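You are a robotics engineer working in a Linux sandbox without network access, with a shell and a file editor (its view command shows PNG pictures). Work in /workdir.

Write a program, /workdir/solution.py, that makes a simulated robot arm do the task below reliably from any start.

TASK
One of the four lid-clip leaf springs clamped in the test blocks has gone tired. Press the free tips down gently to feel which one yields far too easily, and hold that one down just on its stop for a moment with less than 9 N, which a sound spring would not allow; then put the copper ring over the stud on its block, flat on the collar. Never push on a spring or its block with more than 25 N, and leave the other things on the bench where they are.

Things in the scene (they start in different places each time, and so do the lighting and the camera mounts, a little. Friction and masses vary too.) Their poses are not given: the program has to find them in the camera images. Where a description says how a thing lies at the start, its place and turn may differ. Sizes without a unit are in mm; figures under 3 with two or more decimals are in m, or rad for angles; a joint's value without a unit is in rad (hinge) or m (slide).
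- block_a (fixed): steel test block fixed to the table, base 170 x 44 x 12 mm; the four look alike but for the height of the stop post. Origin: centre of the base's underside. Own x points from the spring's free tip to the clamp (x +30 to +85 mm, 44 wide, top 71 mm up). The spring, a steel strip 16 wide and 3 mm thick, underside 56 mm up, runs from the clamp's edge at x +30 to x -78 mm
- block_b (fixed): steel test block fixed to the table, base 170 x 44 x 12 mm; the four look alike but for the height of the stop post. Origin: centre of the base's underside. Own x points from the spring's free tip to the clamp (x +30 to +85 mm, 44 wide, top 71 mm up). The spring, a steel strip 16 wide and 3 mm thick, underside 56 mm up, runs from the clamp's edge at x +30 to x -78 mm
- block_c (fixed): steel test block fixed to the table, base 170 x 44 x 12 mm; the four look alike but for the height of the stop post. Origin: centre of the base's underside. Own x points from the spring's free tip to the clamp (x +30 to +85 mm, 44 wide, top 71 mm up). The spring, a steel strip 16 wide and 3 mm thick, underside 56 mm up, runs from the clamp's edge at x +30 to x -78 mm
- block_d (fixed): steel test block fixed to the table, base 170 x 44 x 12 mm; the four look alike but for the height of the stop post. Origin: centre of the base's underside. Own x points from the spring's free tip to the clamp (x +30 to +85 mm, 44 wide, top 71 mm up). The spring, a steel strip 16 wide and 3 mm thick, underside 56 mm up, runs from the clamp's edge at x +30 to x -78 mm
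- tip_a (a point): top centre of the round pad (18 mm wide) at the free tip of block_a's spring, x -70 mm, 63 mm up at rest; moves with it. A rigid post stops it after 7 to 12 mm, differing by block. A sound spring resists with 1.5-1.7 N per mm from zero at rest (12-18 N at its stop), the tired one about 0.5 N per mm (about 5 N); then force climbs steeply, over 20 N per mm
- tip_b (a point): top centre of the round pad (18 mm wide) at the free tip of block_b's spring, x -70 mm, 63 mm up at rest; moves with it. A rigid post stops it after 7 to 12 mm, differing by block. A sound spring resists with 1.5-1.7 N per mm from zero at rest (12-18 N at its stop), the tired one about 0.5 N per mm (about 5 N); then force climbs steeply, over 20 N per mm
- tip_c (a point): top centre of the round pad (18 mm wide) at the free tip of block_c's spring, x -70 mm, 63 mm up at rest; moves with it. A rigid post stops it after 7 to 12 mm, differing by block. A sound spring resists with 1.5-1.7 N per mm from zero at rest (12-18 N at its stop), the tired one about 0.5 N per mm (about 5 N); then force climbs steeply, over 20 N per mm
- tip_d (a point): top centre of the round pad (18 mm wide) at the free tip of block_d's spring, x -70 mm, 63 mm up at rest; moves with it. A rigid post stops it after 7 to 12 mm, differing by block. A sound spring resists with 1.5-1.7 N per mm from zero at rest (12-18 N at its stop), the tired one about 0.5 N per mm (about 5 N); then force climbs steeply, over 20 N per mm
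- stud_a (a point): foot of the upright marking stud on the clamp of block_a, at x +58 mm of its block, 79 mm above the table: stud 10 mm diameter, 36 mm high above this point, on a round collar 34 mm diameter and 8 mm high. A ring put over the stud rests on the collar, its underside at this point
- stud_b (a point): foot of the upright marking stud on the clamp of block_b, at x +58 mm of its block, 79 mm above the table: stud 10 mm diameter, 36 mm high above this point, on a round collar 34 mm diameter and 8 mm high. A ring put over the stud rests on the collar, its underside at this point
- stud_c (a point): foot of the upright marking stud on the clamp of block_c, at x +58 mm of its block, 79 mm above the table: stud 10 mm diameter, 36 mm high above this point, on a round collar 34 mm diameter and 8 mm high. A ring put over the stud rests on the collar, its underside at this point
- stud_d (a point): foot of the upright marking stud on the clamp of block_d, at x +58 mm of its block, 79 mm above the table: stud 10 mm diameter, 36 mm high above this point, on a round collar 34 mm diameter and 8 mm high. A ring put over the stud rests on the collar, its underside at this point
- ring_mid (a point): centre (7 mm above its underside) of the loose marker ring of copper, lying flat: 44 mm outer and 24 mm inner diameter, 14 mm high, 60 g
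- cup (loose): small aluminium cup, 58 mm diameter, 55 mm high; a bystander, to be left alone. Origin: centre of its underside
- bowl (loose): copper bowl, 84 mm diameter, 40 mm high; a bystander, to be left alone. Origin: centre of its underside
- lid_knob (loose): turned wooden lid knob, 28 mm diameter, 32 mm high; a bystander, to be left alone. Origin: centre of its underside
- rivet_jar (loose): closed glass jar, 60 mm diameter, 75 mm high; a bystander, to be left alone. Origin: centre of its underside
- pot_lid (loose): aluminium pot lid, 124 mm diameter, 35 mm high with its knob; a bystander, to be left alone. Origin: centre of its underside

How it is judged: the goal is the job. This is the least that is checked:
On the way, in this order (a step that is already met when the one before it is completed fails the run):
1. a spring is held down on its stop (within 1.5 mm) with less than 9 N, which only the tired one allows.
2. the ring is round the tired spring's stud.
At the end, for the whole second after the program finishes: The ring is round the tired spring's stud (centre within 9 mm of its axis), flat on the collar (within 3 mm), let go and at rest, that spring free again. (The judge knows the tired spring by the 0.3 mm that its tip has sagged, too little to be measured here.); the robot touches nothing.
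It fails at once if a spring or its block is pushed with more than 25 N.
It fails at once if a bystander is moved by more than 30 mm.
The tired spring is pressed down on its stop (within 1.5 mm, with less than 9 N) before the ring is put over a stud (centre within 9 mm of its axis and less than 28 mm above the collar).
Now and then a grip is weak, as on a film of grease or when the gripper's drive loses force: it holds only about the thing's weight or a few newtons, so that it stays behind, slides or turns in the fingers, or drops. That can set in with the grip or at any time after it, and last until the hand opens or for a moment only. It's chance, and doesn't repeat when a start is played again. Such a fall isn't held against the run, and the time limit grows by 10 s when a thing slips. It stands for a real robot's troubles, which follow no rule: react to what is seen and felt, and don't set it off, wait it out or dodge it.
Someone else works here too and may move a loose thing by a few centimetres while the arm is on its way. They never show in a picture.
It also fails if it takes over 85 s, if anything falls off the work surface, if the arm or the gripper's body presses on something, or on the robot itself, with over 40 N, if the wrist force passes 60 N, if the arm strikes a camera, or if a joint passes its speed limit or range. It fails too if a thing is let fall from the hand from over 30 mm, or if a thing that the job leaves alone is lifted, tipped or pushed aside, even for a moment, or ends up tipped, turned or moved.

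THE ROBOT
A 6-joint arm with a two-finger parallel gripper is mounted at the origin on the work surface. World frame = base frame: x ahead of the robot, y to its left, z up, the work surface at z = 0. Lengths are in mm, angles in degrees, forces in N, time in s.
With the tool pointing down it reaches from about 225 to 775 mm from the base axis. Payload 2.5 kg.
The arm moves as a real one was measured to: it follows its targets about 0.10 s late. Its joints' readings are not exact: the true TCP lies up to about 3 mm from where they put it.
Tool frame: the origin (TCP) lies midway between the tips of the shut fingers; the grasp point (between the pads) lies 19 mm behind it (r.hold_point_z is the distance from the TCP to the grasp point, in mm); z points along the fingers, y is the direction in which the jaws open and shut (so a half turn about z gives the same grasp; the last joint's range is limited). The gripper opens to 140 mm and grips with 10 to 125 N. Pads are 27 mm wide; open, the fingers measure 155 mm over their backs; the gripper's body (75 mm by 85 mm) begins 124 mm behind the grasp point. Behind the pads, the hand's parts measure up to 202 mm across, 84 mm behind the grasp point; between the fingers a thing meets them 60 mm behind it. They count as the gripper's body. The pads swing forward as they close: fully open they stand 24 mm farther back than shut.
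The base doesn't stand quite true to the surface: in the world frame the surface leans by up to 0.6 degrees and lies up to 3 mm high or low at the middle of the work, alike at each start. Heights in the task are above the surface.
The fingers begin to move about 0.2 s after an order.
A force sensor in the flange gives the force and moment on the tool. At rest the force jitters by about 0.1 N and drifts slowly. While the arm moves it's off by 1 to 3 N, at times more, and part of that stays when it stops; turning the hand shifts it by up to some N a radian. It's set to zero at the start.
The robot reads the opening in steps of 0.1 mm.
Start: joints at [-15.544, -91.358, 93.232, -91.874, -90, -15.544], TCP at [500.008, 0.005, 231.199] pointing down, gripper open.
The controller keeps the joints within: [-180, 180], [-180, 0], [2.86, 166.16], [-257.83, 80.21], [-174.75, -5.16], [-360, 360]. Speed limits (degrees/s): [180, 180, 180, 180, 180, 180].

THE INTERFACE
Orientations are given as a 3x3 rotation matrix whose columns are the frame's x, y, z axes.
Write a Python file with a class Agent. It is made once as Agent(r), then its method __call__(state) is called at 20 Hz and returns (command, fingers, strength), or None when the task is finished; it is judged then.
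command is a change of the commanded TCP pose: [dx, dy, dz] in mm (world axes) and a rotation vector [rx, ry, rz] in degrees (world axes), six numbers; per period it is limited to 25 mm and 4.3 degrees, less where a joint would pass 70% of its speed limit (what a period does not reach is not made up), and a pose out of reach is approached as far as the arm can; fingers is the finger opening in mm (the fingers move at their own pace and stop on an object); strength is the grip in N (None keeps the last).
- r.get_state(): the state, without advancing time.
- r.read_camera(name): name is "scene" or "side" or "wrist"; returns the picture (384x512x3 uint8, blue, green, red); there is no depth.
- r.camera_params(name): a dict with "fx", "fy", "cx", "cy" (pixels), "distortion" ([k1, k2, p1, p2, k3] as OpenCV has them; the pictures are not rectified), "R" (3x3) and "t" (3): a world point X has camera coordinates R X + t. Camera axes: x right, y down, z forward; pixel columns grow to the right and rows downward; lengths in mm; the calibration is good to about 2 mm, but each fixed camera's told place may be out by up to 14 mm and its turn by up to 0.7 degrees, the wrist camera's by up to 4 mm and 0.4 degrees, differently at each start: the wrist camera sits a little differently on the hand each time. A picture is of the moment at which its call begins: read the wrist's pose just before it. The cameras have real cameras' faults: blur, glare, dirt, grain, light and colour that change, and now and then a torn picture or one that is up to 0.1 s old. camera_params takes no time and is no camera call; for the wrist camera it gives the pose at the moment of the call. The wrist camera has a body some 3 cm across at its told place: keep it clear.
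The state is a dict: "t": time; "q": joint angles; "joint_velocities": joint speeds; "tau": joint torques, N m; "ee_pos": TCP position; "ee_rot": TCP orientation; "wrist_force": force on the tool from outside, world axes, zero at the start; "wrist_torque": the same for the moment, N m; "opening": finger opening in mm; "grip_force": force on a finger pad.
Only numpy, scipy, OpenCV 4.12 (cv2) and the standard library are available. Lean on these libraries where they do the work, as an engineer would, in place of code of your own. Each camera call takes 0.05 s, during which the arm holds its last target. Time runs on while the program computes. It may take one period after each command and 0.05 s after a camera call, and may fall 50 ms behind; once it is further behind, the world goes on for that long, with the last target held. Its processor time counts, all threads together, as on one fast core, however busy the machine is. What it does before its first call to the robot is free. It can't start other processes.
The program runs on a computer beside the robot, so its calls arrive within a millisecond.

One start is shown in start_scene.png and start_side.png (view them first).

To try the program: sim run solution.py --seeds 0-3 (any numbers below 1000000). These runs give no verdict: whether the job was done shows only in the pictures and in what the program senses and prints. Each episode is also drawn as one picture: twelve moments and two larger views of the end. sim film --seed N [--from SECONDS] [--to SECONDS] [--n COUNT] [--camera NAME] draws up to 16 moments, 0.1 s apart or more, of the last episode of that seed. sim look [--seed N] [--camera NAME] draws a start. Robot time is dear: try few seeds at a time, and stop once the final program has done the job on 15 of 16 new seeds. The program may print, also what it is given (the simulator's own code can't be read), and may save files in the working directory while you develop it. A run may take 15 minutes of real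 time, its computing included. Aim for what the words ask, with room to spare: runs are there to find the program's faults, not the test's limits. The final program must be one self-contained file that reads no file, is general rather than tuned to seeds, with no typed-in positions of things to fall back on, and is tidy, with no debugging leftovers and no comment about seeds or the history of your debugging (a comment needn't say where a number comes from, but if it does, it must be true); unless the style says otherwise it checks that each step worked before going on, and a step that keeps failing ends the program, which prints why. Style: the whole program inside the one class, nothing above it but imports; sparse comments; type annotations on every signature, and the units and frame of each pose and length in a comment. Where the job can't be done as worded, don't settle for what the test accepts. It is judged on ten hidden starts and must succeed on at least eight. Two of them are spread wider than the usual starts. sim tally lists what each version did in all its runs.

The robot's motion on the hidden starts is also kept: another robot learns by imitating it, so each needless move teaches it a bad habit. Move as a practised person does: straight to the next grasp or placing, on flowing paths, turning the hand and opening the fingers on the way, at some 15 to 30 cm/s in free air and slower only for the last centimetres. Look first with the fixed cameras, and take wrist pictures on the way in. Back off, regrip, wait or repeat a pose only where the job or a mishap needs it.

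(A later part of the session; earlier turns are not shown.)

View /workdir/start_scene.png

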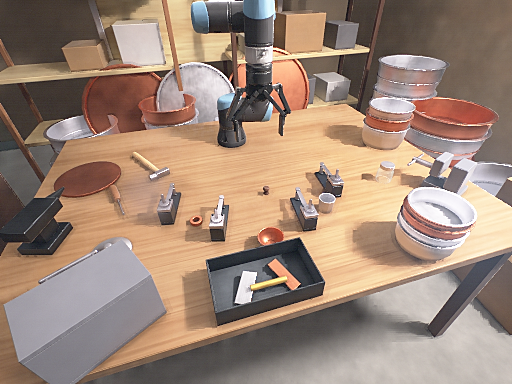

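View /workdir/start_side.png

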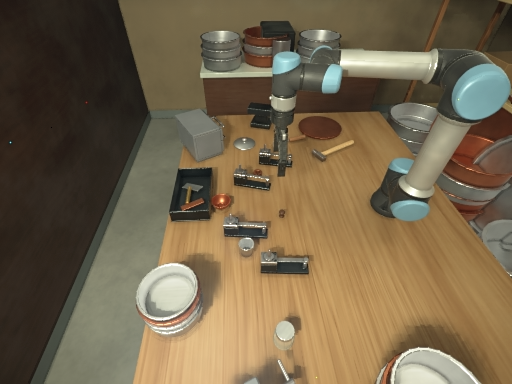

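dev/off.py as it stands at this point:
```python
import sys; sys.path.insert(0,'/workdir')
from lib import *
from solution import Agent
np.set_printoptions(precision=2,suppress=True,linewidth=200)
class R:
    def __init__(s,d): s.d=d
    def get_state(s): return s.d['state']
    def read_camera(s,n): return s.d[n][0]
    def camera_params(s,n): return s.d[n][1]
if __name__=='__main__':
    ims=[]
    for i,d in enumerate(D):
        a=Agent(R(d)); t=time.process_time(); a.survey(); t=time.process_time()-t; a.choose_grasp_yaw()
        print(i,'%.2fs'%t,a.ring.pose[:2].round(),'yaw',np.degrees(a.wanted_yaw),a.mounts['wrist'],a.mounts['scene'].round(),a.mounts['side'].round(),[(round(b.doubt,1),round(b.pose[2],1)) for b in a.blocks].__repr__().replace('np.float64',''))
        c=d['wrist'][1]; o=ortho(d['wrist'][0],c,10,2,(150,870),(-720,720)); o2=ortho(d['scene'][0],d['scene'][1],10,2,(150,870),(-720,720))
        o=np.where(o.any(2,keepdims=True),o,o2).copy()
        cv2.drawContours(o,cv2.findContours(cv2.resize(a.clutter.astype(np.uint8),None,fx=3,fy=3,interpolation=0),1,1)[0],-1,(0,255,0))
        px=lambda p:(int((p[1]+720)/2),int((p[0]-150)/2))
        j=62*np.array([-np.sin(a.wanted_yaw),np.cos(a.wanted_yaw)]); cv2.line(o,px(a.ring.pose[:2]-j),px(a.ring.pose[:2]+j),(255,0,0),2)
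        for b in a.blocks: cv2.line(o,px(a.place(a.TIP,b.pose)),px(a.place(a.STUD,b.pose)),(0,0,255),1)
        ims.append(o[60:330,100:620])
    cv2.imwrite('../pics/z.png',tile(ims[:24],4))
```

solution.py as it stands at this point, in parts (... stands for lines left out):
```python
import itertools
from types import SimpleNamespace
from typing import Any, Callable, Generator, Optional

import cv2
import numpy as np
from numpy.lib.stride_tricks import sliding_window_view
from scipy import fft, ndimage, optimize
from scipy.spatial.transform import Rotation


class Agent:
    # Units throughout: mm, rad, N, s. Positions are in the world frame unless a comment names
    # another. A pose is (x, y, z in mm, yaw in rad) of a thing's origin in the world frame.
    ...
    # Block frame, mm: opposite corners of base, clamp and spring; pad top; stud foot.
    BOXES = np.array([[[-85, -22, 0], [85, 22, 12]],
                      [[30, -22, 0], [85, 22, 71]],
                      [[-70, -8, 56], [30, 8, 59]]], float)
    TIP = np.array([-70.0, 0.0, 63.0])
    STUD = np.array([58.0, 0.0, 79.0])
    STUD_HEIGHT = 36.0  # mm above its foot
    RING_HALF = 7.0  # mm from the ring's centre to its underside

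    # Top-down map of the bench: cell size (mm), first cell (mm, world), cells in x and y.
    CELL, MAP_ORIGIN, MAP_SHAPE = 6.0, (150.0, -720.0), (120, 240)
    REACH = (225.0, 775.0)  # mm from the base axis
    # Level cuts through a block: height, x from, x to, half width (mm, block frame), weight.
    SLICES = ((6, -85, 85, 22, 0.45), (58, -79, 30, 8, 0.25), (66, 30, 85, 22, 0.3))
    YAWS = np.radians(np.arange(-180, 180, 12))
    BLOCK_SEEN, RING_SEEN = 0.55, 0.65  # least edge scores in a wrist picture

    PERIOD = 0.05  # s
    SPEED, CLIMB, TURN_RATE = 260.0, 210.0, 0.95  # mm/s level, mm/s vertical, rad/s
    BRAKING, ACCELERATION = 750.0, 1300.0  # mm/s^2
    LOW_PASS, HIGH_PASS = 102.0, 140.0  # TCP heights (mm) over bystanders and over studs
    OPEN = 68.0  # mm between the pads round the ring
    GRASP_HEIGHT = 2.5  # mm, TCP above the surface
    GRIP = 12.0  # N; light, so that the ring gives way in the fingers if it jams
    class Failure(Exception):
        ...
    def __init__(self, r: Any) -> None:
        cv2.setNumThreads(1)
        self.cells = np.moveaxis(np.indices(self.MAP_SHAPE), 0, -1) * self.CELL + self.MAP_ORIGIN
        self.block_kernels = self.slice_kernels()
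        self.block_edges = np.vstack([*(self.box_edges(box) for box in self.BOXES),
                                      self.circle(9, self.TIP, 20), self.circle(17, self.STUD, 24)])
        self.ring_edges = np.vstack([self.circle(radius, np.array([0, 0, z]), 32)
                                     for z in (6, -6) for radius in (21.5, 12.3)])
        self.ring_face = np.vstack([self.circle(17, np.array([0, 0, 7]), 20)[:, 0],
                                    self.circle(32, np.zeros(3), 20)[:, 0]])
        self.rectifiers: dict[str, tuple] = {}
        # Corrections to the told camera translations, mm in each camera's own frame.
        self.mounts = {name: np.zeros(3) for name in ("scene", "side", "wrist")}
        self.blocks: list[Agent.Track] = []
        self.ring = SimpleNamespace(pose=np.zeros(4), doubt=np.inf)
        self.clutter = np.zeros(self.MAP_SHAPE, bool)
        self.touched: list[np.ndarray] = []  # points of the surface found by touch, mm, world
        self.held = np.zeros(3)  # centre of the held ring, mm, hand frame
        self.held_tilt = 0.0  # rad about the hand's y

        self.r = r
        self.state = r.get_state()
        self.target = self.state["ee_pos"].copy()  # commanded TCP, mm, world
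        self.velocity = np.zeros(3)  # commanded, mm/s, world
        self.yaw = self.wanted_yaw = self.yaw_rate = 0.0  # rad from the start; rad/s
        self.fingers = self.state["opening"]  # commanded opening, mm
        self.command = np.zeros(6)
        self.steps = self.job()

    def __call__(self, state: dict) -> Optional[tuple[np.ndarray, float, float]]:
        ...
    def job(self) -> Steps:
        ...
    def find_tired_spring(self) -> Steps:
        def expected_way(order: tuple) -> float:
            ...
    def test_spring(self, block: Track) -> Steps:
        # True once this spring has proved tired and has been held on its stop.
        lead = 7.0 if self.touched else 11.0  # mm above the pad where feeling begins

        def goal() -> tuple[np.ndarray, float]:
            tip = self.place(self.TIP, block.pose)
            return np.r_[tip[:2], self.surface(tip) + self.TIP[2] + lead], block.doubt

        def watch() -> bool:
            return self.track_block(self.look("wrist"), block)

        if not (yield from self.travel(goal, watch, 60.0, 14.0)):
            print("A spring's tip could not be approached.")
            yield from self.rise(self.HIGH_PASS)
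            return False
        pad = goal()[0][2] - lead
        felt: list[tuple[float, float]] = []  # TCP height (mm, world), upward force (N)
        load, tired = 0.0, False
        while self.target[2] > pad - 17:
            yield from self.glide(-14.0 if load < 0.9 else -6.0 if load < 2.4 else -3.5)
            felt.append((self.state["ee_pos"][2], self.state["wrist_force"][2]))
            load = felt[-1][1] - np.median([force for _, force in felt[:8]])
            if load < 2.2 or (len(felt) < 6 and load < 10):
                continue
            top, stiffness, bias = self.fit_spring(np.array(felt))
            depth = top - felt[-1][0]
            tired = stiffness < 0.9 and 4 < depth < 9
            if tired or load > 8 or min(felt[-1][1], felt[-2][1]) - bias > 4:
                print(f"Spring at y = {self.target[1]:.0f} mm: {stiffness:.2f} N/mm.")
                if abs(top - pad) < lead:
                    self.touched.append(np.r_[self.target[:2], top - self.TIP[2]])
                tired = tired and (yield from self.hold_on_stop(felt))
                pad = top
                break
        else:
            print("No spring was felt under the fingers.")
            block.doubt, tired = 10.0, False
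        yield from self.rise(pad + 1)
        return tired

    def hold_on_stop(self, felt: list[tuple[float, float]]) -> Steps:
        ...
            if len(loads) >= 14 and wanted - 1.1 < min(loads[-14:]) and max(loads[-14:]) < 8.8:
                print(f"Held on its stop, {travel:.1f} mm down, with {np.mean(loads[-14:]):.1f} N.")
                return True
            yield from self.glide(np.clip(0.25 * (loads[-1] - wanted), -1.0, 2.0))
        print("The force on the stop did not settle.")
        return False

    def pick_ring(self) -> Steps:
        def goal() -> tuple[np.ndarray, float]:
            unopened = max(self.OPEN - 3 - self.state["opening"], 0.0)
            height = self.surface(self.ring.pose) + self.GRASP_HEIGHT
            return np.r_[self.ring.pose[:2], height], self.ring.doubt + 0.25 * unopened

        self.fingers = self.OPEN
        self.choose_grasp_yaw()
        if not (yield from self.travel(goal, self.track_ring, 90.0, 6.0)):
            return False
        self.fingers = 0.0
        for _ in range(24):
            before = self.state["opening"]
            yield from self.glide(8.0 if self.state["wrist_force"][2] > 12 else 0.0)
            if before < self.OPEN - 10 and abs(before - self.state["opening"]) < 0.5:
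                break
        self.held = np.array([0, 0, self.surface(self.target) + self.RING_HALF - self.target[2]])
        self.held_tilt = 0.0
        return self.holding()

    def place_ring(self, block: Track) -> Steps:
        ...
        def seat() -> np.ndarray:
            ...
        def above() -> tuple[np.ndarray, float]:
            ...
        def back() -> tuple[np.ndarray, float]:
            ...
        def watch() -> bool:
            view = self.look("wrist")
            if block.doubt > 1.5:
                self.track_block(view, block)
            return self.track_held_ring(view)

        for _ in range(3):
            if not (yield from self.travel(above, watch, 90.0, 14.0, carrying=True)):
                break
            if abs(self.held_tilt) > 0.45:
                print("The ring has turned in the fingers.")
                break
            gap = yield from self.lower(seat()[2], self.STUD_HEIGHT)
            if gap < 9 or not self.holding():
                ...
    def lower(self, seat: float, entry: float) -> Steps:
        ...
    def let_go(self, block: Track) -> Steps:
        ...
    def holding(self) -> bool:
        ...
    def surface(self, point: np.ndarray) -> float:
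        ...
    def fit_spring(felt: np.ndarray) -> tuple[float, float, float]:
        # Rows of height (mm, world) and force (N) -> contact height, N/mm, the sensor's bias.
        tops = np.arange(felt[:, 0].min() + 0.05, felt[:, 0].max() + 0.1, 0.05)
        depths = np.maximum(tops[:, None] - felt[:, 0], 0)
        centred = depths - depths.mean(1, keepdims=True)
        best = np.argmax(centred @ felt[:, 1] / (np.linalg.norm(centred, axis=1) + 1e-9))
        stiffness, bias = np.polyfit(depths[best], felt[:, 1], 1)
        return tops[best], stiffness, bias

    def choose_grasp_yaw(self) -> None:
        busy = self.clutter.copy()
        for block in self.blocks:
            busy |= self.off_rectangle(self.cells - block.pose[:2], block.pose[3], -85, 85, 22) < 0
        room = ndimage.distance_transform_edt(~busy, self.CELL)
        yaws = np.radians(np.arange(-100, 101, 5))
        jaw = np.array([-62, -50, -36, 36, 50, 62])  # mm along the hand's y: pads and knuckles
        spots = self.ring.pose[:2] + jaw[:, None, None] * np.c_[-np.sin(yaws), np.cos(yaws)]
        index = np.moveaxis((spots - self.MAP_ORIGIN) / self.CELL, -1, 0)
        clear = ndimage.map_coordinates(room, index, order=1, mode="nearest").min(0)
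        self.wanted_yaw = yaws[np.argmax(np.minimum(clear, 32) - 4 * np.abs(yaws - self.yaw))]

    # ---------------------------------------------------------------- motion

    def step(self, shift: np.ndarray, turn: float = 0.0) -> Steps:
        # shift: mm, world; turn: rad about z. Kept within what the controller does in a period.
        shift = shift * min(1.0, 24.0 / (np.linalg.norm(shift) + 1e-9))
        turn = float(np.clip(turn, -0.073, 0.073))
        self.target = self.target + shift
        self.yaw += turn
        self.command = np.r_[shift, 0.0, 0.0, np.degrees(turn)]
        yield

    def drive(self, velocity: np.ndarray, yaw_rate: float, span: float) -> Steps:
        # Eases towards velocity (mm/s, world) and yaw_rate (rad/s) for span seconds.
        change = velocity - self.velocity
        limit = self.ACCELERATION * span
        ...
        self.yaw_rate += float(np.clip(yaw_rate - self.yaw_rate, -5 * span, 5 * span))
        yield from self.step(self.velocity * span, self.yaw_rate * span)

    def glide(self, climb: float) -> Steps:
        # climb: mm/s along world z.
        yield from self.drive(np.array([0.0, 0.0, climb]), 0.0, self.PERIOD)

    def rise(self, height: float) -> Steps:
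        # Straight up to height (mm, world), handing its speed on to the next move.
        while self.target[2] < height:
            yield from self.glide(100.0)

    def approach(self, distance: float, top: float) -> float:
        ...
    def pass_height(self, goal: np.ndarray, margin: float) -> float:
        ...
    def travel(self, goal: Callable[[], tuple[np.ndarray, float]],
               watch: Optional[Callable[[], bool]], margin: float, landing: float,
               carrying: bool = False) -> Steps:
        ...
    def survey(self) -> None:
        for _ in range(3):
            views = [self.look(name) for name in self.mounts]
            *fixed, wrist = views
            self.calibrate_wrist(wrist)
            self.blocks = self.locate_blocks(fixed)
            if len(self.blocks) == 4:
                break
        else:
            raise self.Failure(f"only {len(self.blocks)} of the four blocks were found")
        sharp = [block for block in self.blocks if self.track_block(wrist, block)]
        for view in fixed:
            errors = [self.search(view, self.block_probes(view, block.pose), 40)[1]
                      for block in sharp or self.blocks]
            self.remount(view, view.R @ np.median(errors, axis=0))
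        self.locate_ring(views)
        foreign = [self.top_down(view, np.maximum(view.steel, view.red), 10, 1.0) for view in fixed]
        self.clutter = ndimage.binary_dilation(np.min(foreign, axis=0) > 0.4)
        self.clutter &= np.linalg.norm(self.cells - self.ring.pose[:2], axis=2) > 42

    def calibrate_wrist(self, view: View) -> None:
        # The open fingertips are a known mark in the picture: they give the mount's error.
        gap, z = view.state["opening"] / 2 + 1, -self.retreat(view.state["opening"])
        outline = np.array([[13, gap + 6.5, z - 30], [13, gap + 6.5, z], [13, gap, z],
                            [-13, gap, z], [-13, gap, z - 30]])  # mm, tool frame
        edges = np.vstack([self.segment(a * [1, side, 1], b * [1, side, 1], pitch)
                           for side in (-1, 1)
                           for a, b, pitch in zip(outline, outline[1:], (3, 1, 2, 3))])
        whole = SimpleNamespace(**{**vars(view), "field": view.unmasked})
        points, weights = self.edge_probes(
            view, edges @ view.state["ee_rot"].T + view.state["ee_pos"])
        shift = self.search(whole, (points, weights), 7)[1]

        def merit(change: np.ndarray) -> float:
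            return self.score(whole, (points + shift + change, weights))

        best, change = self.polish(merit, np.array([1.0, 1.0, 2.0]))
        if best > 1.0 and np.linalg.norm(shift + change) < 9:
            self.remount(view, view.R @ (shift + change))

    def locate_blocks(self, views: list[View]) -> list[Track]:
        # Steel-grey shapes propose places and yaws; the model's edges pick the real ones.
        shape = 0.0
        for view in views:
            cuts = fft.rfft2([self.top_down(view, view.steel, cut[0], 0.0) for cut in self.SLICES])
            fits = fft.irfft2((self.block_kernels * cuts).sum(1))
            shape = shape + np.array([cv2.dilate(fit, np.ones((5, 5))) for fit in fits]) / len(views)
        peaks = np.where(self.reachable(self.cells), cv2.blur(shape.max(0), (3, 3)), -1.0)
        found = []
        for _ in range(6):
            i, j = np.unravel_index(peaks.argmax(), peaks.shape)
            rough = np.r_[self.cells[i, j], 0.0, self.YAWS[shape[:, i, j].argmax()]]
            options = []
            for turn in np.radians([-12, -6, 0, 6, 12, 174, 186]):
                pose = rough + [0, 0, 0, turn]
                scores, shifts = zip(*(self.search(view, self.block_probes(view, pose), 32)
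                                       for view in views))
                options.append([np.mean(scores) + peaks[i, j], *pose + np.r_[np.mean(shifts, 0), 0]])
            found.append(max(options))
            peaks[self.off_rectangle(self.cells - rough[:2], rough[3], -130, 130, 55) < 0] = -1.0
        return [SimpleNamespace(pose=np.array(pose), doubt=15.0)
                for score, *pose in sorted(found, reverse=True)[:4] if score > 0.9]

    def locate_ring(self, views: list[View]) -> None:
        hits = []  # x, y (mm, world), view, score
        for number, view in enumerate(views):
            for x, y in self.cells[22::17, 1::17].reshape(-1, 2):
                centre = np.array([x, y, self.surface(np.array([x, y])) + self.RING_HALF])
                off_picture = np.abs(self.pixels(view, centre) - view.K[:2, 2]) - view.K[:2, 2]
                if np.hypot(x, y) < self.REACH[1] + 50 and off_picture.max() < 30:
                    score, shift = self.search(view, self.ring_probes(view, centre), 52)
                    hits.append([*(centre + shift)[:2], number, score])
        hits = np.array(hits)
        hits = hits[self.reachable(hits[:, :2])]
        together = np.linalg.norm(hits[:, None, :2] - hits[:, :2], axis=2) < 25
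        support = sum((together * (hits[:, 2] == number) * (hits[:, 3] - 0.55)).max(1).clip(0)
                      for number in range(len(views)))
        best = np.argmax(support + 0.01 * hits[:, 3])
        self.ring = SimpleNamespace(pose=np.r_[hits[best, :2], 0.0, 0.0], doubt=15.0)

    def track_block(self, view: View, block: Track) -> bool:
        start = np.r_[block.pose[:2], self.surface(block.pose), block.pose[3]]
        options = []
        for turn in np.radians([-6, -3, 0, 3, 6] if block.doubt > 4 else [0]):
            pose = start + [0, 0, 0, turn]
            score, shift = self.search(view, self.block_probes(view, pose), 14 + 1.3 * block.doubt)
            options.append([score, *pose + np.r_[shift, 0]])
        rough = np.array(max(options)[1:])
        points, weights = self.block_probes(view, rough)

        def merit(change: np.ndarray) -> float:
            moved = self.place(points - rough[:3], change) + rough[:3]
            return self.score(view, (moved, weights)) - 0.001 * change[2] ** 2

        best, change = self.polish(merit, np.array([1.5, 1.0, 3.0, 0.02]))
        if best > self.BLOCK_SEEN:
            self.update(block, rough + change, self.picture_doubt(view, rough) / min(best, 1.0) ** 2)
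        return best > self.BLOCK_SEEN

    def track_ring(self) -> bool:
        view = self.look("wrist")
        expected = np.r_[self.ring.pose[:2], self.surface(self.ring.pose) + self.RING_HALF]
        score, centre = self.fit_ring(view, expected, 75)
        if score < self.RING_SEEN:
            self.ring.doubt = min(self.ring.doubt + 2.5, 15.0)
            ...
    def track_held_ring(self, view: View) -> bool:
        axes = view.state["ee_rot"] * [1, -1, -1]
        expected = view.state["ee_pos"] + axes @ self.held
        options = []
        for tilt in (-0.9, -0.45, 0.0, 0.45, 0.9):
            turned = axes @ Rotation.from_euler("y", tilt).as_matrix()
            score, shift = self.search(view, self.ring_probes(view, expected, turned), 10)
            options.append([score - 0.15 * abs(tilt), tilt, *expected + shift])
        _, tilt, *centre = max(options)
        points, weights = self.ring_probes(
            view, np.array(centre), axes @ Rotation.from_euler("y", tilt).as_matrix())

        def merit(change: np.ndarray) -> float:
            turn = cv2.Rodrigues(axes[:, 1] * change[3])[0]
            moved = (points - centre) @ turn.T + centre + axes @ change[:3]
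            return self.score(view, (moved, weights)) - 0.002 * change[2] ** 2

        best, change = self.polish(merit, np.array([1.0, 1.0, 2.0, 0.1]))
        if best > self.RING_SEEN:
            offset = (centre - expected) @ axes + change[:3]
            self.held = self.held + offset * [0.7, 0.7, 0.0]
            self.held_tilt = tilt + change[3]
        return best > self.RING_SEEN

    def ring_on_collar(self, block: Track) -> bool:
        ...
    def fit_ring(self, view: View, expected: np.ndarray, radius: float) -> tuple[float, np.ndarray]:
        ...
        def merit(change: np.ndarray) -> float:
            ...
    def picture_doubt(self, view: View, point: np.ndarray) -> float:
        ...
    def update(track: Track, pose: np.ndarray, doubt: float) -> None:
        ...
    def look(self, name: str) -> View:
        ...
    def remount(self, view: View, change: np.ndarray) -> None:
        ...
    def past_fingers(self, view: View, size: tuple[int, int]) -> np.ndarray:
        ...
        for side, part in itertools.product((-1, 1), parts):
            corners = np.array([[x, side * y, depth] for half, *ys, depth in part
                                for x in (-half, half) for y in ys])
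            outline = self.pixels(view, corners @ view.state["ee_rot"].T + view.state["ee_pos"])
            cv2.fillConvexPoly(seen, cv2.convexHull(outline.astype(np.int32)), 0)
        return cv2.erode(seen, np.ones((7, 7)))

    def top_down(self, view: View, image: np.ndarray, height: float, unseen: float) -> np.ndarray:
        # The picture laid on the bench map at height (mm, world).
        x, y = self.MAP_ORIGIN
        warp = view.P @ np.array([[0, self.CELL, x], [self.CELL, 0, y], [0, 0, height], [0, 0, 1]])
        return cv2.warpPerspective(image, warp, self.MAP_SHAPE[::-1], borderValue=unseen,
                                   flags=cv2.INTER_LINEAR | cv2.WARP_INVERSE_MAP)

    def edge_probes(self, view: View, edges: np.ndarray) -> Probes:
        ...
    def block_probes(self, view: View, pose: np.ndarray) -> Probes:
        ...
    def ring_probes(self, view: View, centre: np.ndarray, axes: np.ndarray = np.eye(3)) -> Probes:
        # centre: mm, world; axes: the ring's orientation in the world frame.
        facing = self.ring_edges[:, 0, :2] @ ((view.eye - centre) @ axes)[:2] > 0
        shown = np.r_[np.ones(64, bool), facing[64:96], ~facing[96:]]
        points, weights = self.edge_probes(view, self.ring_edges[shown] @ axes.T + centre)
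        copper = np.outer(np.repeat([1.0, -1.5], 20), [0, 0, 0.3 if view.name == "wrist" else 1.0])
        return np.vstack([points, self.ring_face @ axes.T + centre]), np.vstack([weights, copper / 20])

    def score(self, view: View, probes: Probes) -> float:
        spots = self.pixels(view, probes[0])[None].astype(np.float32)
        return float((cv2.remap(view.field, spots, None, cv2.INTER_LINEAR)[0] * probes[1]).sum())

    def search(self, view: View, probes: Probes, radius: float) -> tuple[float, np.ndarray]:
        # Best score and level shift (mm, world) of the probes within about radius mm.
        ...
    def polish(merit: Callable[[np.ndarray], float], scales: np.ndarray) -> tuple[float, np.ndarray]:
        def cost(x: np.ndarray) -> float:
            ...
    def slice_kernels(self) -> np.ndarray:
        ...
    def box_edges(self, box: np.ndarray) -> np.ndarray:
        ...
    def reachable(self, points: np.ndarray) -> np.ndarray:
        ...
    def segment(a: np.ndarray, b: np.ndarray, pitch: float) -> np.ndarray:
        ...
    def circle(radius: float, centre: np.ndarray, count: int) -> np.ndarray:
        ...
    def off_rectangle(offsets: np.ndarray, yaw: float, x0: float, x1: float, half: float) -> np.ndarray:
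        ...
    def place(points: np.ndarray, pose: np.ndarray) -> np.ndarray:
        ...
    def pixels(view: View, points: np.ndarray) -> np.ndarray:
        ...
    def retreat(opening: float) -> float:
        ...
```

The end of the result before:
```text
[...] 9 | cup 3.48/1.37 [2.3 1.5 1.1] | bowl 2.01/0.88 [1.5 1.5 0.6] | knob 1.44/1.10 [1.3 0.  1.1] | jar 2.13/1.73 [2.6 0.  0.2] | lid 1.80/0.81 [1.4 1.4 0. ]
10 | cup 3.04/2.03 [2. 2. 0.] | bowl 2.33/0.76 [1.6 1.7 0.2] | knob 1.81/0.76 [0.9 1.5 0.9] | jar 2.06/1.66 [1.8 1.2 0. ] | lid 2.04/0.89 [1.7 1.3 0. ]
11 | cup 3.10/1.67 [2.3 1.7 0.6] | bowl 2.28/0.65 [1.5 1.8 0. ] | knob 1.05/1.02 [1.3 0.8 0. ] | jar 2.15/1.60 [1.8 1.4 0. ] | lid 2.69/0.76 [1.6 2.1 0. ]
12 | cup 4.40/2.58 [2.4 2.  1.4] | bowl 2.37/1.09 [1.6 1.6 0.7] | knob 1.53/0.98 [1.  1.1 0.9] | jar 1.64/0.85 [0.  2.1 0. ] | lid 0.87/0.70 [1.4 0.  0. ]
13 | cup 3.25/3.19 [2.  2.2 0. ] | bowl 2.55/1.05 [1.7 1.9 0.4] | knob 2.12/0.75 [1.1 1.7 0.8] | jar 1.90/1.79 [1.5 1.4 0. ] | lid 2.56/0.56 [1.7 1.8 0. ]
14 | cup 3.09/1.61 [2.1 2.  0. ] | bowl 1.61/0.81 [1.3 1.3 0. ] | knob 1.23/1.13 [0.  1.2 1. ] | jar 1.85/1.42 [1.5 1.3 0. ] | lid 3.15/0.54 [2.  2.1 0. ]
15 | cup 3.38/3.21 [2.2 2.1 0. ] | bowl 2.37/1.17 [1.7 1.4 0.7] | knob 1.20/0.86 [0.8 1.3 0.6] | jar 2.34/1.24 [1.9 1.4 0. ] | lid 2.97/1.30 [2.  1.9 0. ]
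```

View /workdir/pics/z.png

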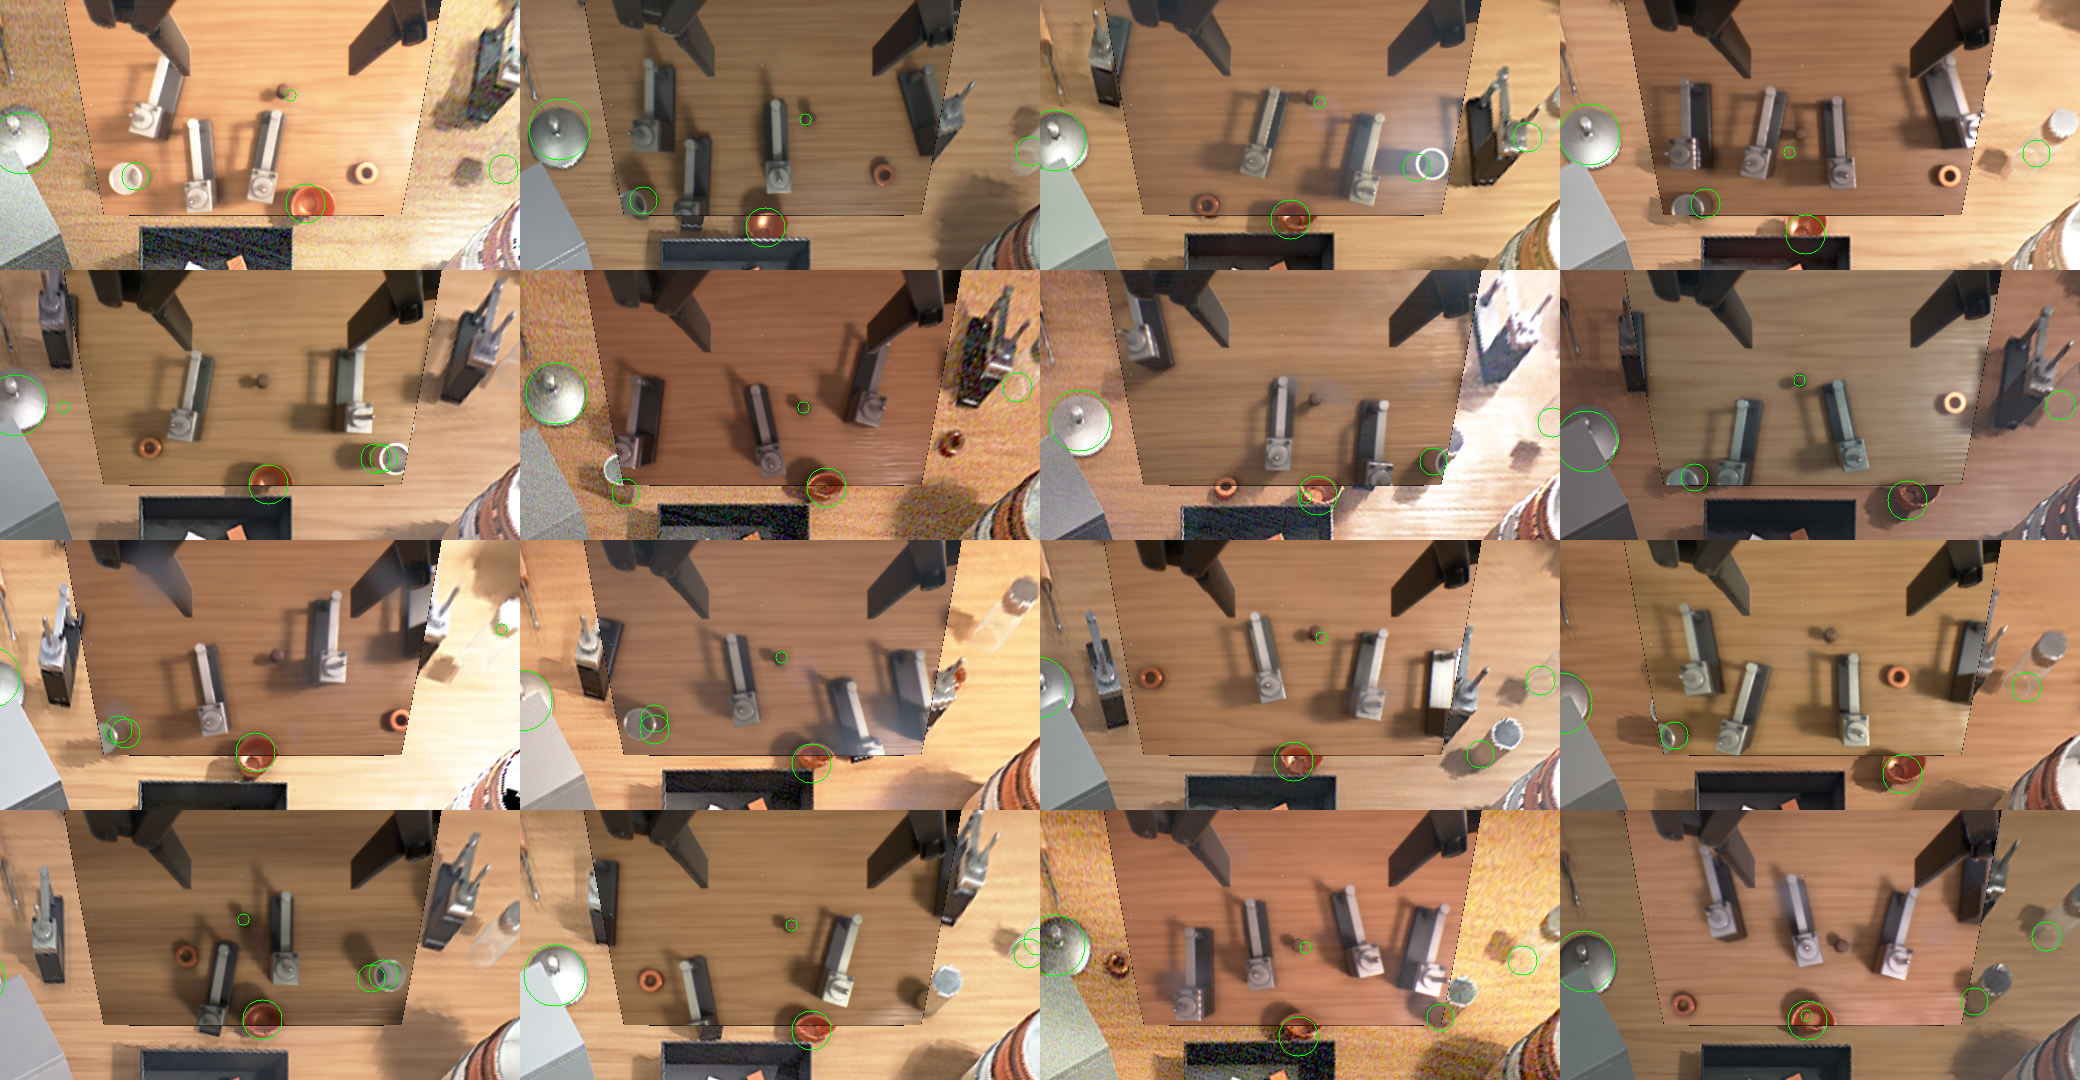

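```bash
cd /workdir; cat > dev/ed.py <<'E'
s=open('/workdir/solution.py').read()
def rep(a,b):
    global s
    assert s.count(a)==1,(s.count(a),a)
    s=s.replace(a,b)
def between(a,b,new):
    global s
    i=s.index(a); j=s.index(b,i); s=s[:i]+new+s[j:]
def save(): open('/workdir/solution.py','w').write(s)
E
cd dev; python3 - <<'E'
from ed import *
rep("from scipy import fft, ndimage, optimize","from scipy import fft, optimize")
rep("import itertools\n","import itertools\nfrom functools import partial\n")
rep("""    RING_HALF = 7.0  # mm from the ring's centre to its underside
""","""    RING_HALF = 7.0  # mm from the ring's centre to its underside
    # Pot lid, bowl, cup, jar, knob: radius and height of the rim (mm), weight of redness inside it.
    RIMS = ((62, 4, 0), (41.5, 40, 0), (28.5, 55, 0), (30, 74, 0), (13.5, 24, 1))
""")
rep("""        self.clutter = np.zeros(self.MAP_SHAPE, bool)
""","""        self.not_ring: list[np.ndarray] = []  # x, y (mm, world) where a close look found no ring
        self.bystanders: list[np.ndarray] = []  # x, y (mm, world), rim radius and height (mm)
""")
between("    def choose_grasp_yaw","    # ---------------------------------------------------------------- motion",'''    def choose_grasp_yaw(self) -> None:
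        # The least turn that leaves room for the pads and, above 50 mm, for the wider knuckles.
        pads = np.array(list(itertools.product((-14, 0, 14), (-42, 42), [0])))  # mm, hand frame
        knuckles = np.array(list(itertools.product((-15, 0, 15), (-65, -50, 50, 65), [0])))

        def merit(yaw: float) -> float:
            pose = np.r_[self.ring.pose[:3], yaw]
            room = min(self.room(self.place(pads, pose)[:, :2], 0).min(),
                       self.room(self.place(knuckles, pose)[:, :2], 50).min())
            return min(room, 18.0) - 3 * abs(yaw - self.yaw)

        self.wanted_yaw = max(np.radians(np.arange(-100, 101, 5)), key=merit)

    def room(self, points: np.ndarray, height: float) -> np.ndarray:
        # Level distance (mm) from points (x, y in mm, world) to the things taller than height mm.
        gaps = [self.off_rectangle(points - block.pose[:2], block.pose[3], low[0], high[0], high[1])
                for block in self.blocks for low, high in self.BOXES if high[2] > height]
        gaps += [np.linalg.norm(points - thing[:2], axis=1) - thing[2]
                 for thing in self.bystanders if thing[3] > height]
        return np.min(gaps, axis=0)

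''')
between("        foreign = [self.top_down","    def calibrate_wrist","        self.locate_bystanders(views)\n\n")
between("    def locate_ring","    def track_block",'''    def locate_ring(self, views: list[View]) -> None:
        places = self.scan(views, self.RING_HALF, self.ring_probes)
        wanted = self.reachable(places[:, :2])
        for spot in self.not_ring:
            wanted &= np.linalg.norm(places[:, :2] - spot, axis=1) > 35
        x, y, support = places[np.argmax(places[:, 2] * wanted)]
        self.ring = SimpleNamespace(pose=np.array([x, y, 0.0, 0.0]), doubt=15.0)

    def locate_bystanders(self, views: list[View]) -> None:
        # The clearest rim is settled first, and no other thing can stand in its place.
        places = np.vstack([
            np.insert(self.scan(views, height, partial(self.rim_probes, radius, red)), 2,
                      [[radius], [height]], axis=1) for radius, height, red in self.RIMS])
        places = places[np.linalg.norm(places[:, :2] - self.ring.pose[:2], axis=1) > places[:, 2] + 18]
        while len(places := places[(self.room(places[:, :2], 0) > 0.7 * places[:, 2])
                                   & (places[:, 4] > 0.6)]):
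            self.bystanders.append(places[places[:, 4].argmax(), :4])
            places = places[places[:, 3] != self.bystanders[-1][3]]

    def scan(self, views: list[View], height: float,
             model: Callable[[View, np.ndarray], Probes]) -> np.ndarray:
        # Likely places of a round thing height mm above the bench: x, y (mm, world) and how
        # strongly the views together support each.
        hits = []
        for (number, view), cell in itertools.product(
                enumerate(views), self.cells[20::14, 1::14].reshape(-1, 2)):
            centre = np.r_[cell, self.surface(cell) + height]
            off_picture = np.abs(self.pixels(view, centre) - view.K[:2, 2]) - view.K[:2, 2]
            if np.linalg.norm(cell) < self.REACH[1] + 50 and off_picture.max() < 30:
                score, shift = self.search(view, model(view, centre), 7.2 * self.CELL)
                hits.append([*(centre + shift)[:2], number, max(score - 0.5, 1e-3)])
        spots, numbers, scores = np.split(np.array(hits), [2, 3], axis=1)
        agree = (np.linalg.norm(spots[:, None] - spots, axis=2) < 22) * scores.T
        support = sum((agree * (numbers.T == number)).max(1) for number in range(len(views)))
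        return np.c_[agree @ spots / agree.sum(1, keepdims=True), support]

''')
rep("x, y, support = places","x, y, _ = places")
rep('''    def score(self, view''','''    def rim_probes(self, radius: float, red: float, view: View, centre: np.ndarray) -> Probes:
        # radius: mm; centre: mm, world.
        points, weights = self.edge_probes(view, self.circle(radius, centre, 32))
        face = centre + (points[::4] - centre) * np.array([0.5, 1.8])[:, None, None]
        return np.vstack([points, *face]), np.vstack([weights, np.outer(np.repeat([1, -1], 8), [0, 0, red / 8])])

    def score(self, view''')
rep("height: float, unseen: float)","height: float)")
rep("self.MAP_SHAPE[::-1], borderValue=unseen,","self.MAP_SHAPE[::-1],")
rep("cut[0], 0.0)","cut[0])")
rep("""        if not (yield from self.travel(goal, self.track_ring, 90.0, 6.0)):
            return False
""","""        if not (yield from self.travel(goal, self.track_ring, 90.0, 6.0)):
            if self.ring.doubt >= 15:
                self.not_ring.append(self.ring.pose[:2])
            return False
""")
between("        felt: list[tuple[float, float]] = []","    def pick_ring",'''        felt = np.zeros((0, 4))
        load, tired = 0.0, False
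        while self.target[2] > pad - 17:
            felt = yield from self.press(14.0 if load < 0.9 else 6.0 if load < 2.4 else 3.5, felt)
            load = felt[-1, 3] - np.median(felt[:8, 3])
            if load < 2.2 or (len(felt) < 6 and load < 10):
                continue
            top, stiffness, bias = self.fit_spring(felt)
            tired = stiffness < 0.95 and 4 < top - felt[-1, 0] < 9
            if tired or load > 8 or felt[-2:, 3].min() - bias > 4.2:
                print(f"Spring at y = {self.target[1]:.0f} mm: {stiffness:.2f} N/mm.")
                if abs(top - pad) < lead:
                    self.touched.append(np.r_[self.target[:2], top - self.TIP[2]])
                tired = tired and (yield from self.hold_on_stop(felt))
                pad = top
                break
        else:
            print("No spring was felt under the fingers.")
            block.doubt, tired = 10.0, False
        yield from self.rise(pad + 1)
        return tired

    def hold_on_stop(self, felt: np.ndarray) -> Steps:
        # The stop shows as force in excess of the spring's straight line.
        excess = 0.0
        while excess < 0.7:
            top, stiffness, bias = self.fit_spring(felt[:-2])
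            load = felt[-1, 3] - bias
            if load > 8.3 or top - felt[-1, 0] > 14:
                print("The spring's stop was not felt.")
                return False
            felt = yield from self.press(np.clip((7.8 - load) / 2.0, 0.6, 2.5), felt)
            excess = felt[-1, 3] - bias - stiffness * (top - felt[-1, 0])
        travel = top - felt[-1, 0]
        wanted = min(stiffness * travel + 1.4, 8.0)
        felt = yield from self.press(-2.5, felt)
        for _ in range(60):
            felt = yield from self.press(np.clip(0.25 * (wanted + bias - felt[-1, 3]), -2, 1), felt)
            loads = felt[-15:, 3] - bias
            if wanted - 1.0 < loads.min() and loads.max() < 8.7:
                print(f"Held on its stop, {travel:.1f} mm down, with {loads.mean():.1f} N.")
                return True
        print("The force on the stop did not settle.")
        return False

    def press(self, speed: float, felt: np.ndarray) -> Steps:
        # One period down at speed mm/s, giving way sideways as the pad swings. Returns felt, rows
        # of TCP height (mm, world) and wrist force (N, world), with the new reading added.
        drag = felt[-1, 1:3] - np.median(felt[:8, 1:3], axis=0) if len(felt) > 8 else np.zeros(2)
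        give = 0.5 * (drag - np.clip(drag, -0.4, 0.4))
        yield from self.drive(np.r_[give, -speed], 0.0, self.PERIOD)
        return np.vstack([felt, np.r_[self.state["ee_pos"][2], self.state["wrist_force"]]])

''')
rep("""        # Rows of height (mm, world) and force (N) -> contact height, N/mm, the sensor's bias.
""","""        # Contact height (mm, world), stiffness (N/mm) and the sensor's bias (N) of a press.
""")
rep("centred @ felt[:, 1]","centred @ felt[:, 3]"); rep("depths[best], felt[:, 1]","depths[best], felt[:, 3]")
rep("if gap < 9 or","if gap < 14 or")
rep("expected, turned), 10)","expected, turned), 14)")
save()
E
python3 - <<'E'
s=open('off.py').read()
i=s.index("        cv2.drawContours"); j=s.index("        px=")
s=s[:i]+s[j:]
s=s.replace("        for b in a.blocks:","        for b in a.bystanders: cv2.circle(o,px(b),int(b[2]/2),(0,255,0))\n        for b in a.blocks:")
open('off.py','w').write(s)
E
python3 off.py | cut -c1-50
```

View /workdir/pics/z.png

```text
0 3.79s [621. 207.] yaw 0.0 [ 0.5   3.16 -0.98] [ 
1 3.40s [626. 201.] yaw 0.0 [-2.95  1.9  -0.47] [-
2 4.17s [ 681. -182.] yaw 0.0 [0.45 2.68 1.16] [ 4
3 3.94s [627. 253.] yaw 0.0 [-0.36  0.18 -2.23] [-
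4 3.55s [ 621. -224.] yaw -14.999999999999998 [-0.
5 3.79s [621. 349.] yaw 0.0 [ 0.71 -3.06  0.67] [-
6 3.48s [ 702. -148.] yaw 0.0 [ 0.97  1.14 -3.1 ] 
7 3.33s [542. 265.] yaw 0.0 [-1.11  0.76 -1.01] [-
8 3.44s [638. 273.] yaw 0.0 [-1.49  1.03 -0.61] [ 
9 3.74s [555. 341.] yaw -40.0 [ 1.51  0.07 -1.39] 
10 3.57s [ 544. -301.] yaw -40.0 [-2.9   1.78  2.1
11 3.76s [550. 157.] yaw 0.0 [1.38 2.67 1.99] [-15
12 3.87s [ 561. -149.] yaw 45.0 [-0.88 -0.54 -3.19
13 3.53s [ 608. -255.] yaw -20.0 [ 2.    0.25 -1.7
14 3.73s [ 586. -366.] yaw 0.0 [ 0.51  1.69 -0.65]
15 3.75s [ 659. -278.] yaw 0.0 [-4.15  0.54 -3.11]
```

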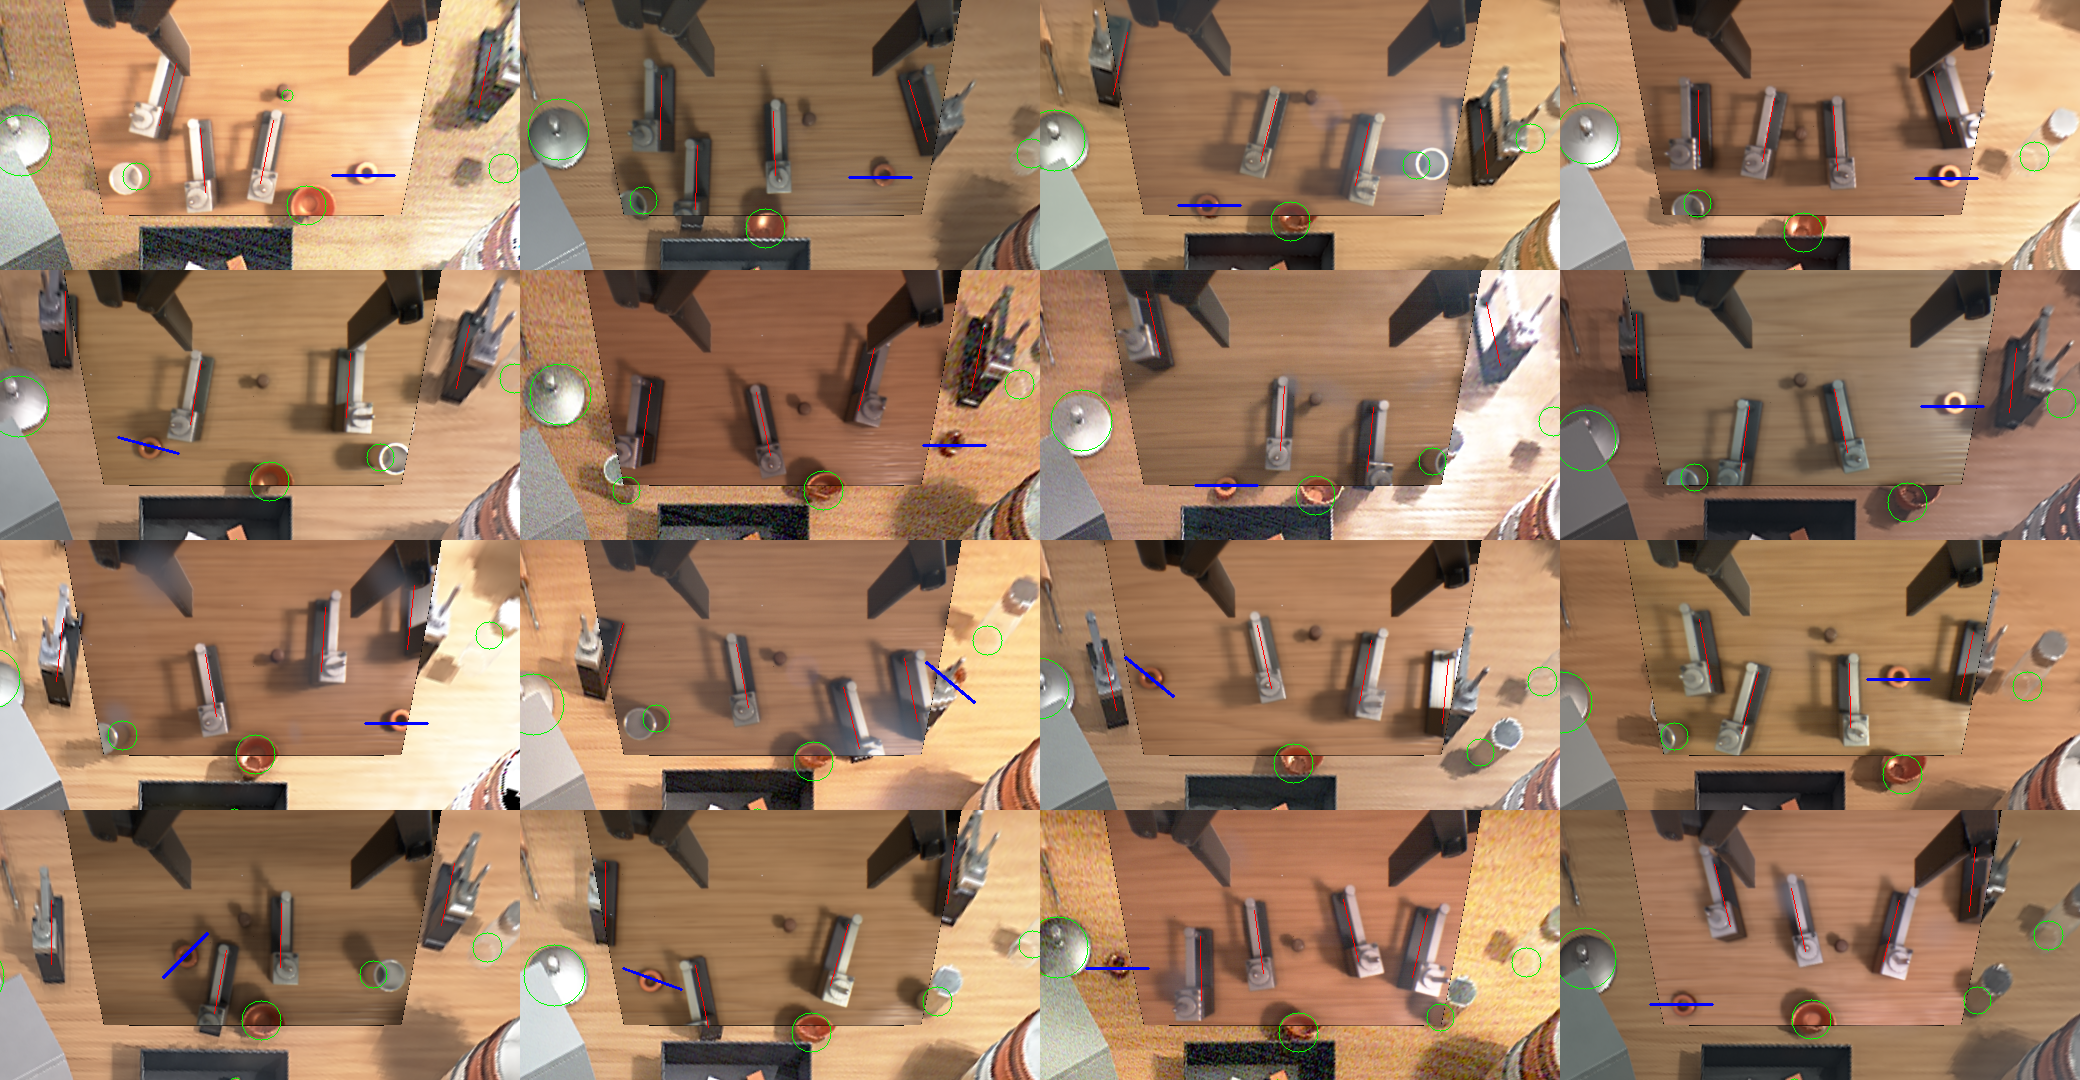

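```bash
cd /workdir/dev; python3 - <<'E'
from ed import *
rep("""        places = places[np.linalg.norm(places[:, :2] - self.ring.pose[:2], axis=1) > places[:, 2] + 18]
""","""        off_ring = np.linalg.norm(places[:, :2] - self.ring.pose[:2], axis=1) > places[:, 2] + 18
        in_reach = np.linalg.norm(places[:, :2], axis=1) < self.REACH[1] + places[:, 2]
        places = places[off_ring & in_reach]
""")
save()
E
cat > t.py <<'E'
from off import *
from functools import partial
AS=[]
for d in D:
    a=Agent(R(d)); a.survey(); print([b.round().tolist() for b in a.bystanders if b[2]<20],end=' '); a.bystanders=[b for b in a.bystanders if b[2]>20]; AS.append((a,[a.look(n) for n in a.mounts]))
print()
for r,h,red in [(13.5,24,0),(13.5,24,.5),(13.5,24,1),(12.5,24,.5),(14.5,22,.5),(13.5,18,.5)]:
    out=[]
    for a,V in AS:
        p=a.scan(V,h,partial(a.rim_probes,r,red)); p=p[(np.linalg.norm(p[:,:2]-a.ring.pose[:2],axis=1)>r+18)&(a.room(p[:,:2],0)>.7*r)&(np.linalg.norm(p[:,:2],axis=1)<789)]
        near=np.linalg.norm(p[:,:2]-[490,40],axis=1)<70
        out.append((p[near,2].max(),p[~near,2].max()))
    out=np.array(out); print(r,h,red,(out[:,0]>out[:,1]).sum()); print(out.T)
E
python3 t.py
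```

```text
[[461.0, 56.0, 14.0, 24.0]] [[257.0, -382.0, 14.0, 24.0]] [[473.0, 32.0, 14.0, 24.0]] [[567.0, -47.0, 14.0, 24.0]] [[493.0, 13.0, 14.0, 24.0]] [[545.0, 60.0, 14.0, 24.0]] [[551.0, 550.0, 14.0, 24.0]] [[494.0, -41.0, 14.0, 24.0]] [[541.0, -10.0, 14.0, 24.0]] [[505.0, 1.0, 14.0, 24.0]] [[463.0, 36.0, 14.0, 24.0]] [[466.0, 29.0, 14.0, 24.0]] [[489.0, -29.0, 14.0, 24.0]] [[498.0, 14.0, 14.0, 24.0]] [[544.0, 10.0, 14.0, 24.0]] [[259.0, -382.0, 14.0, 24.0]] 
Traceback (most recent call last):
  File "/workdir/dev/t.py", line 12, in <module>
    out.append((p[near,2].max(),p[~near,2].max()))
                ~~~~~~~~~~~~~^^
ValueError: zero-size array to reduction operation maximum which has no identity
```

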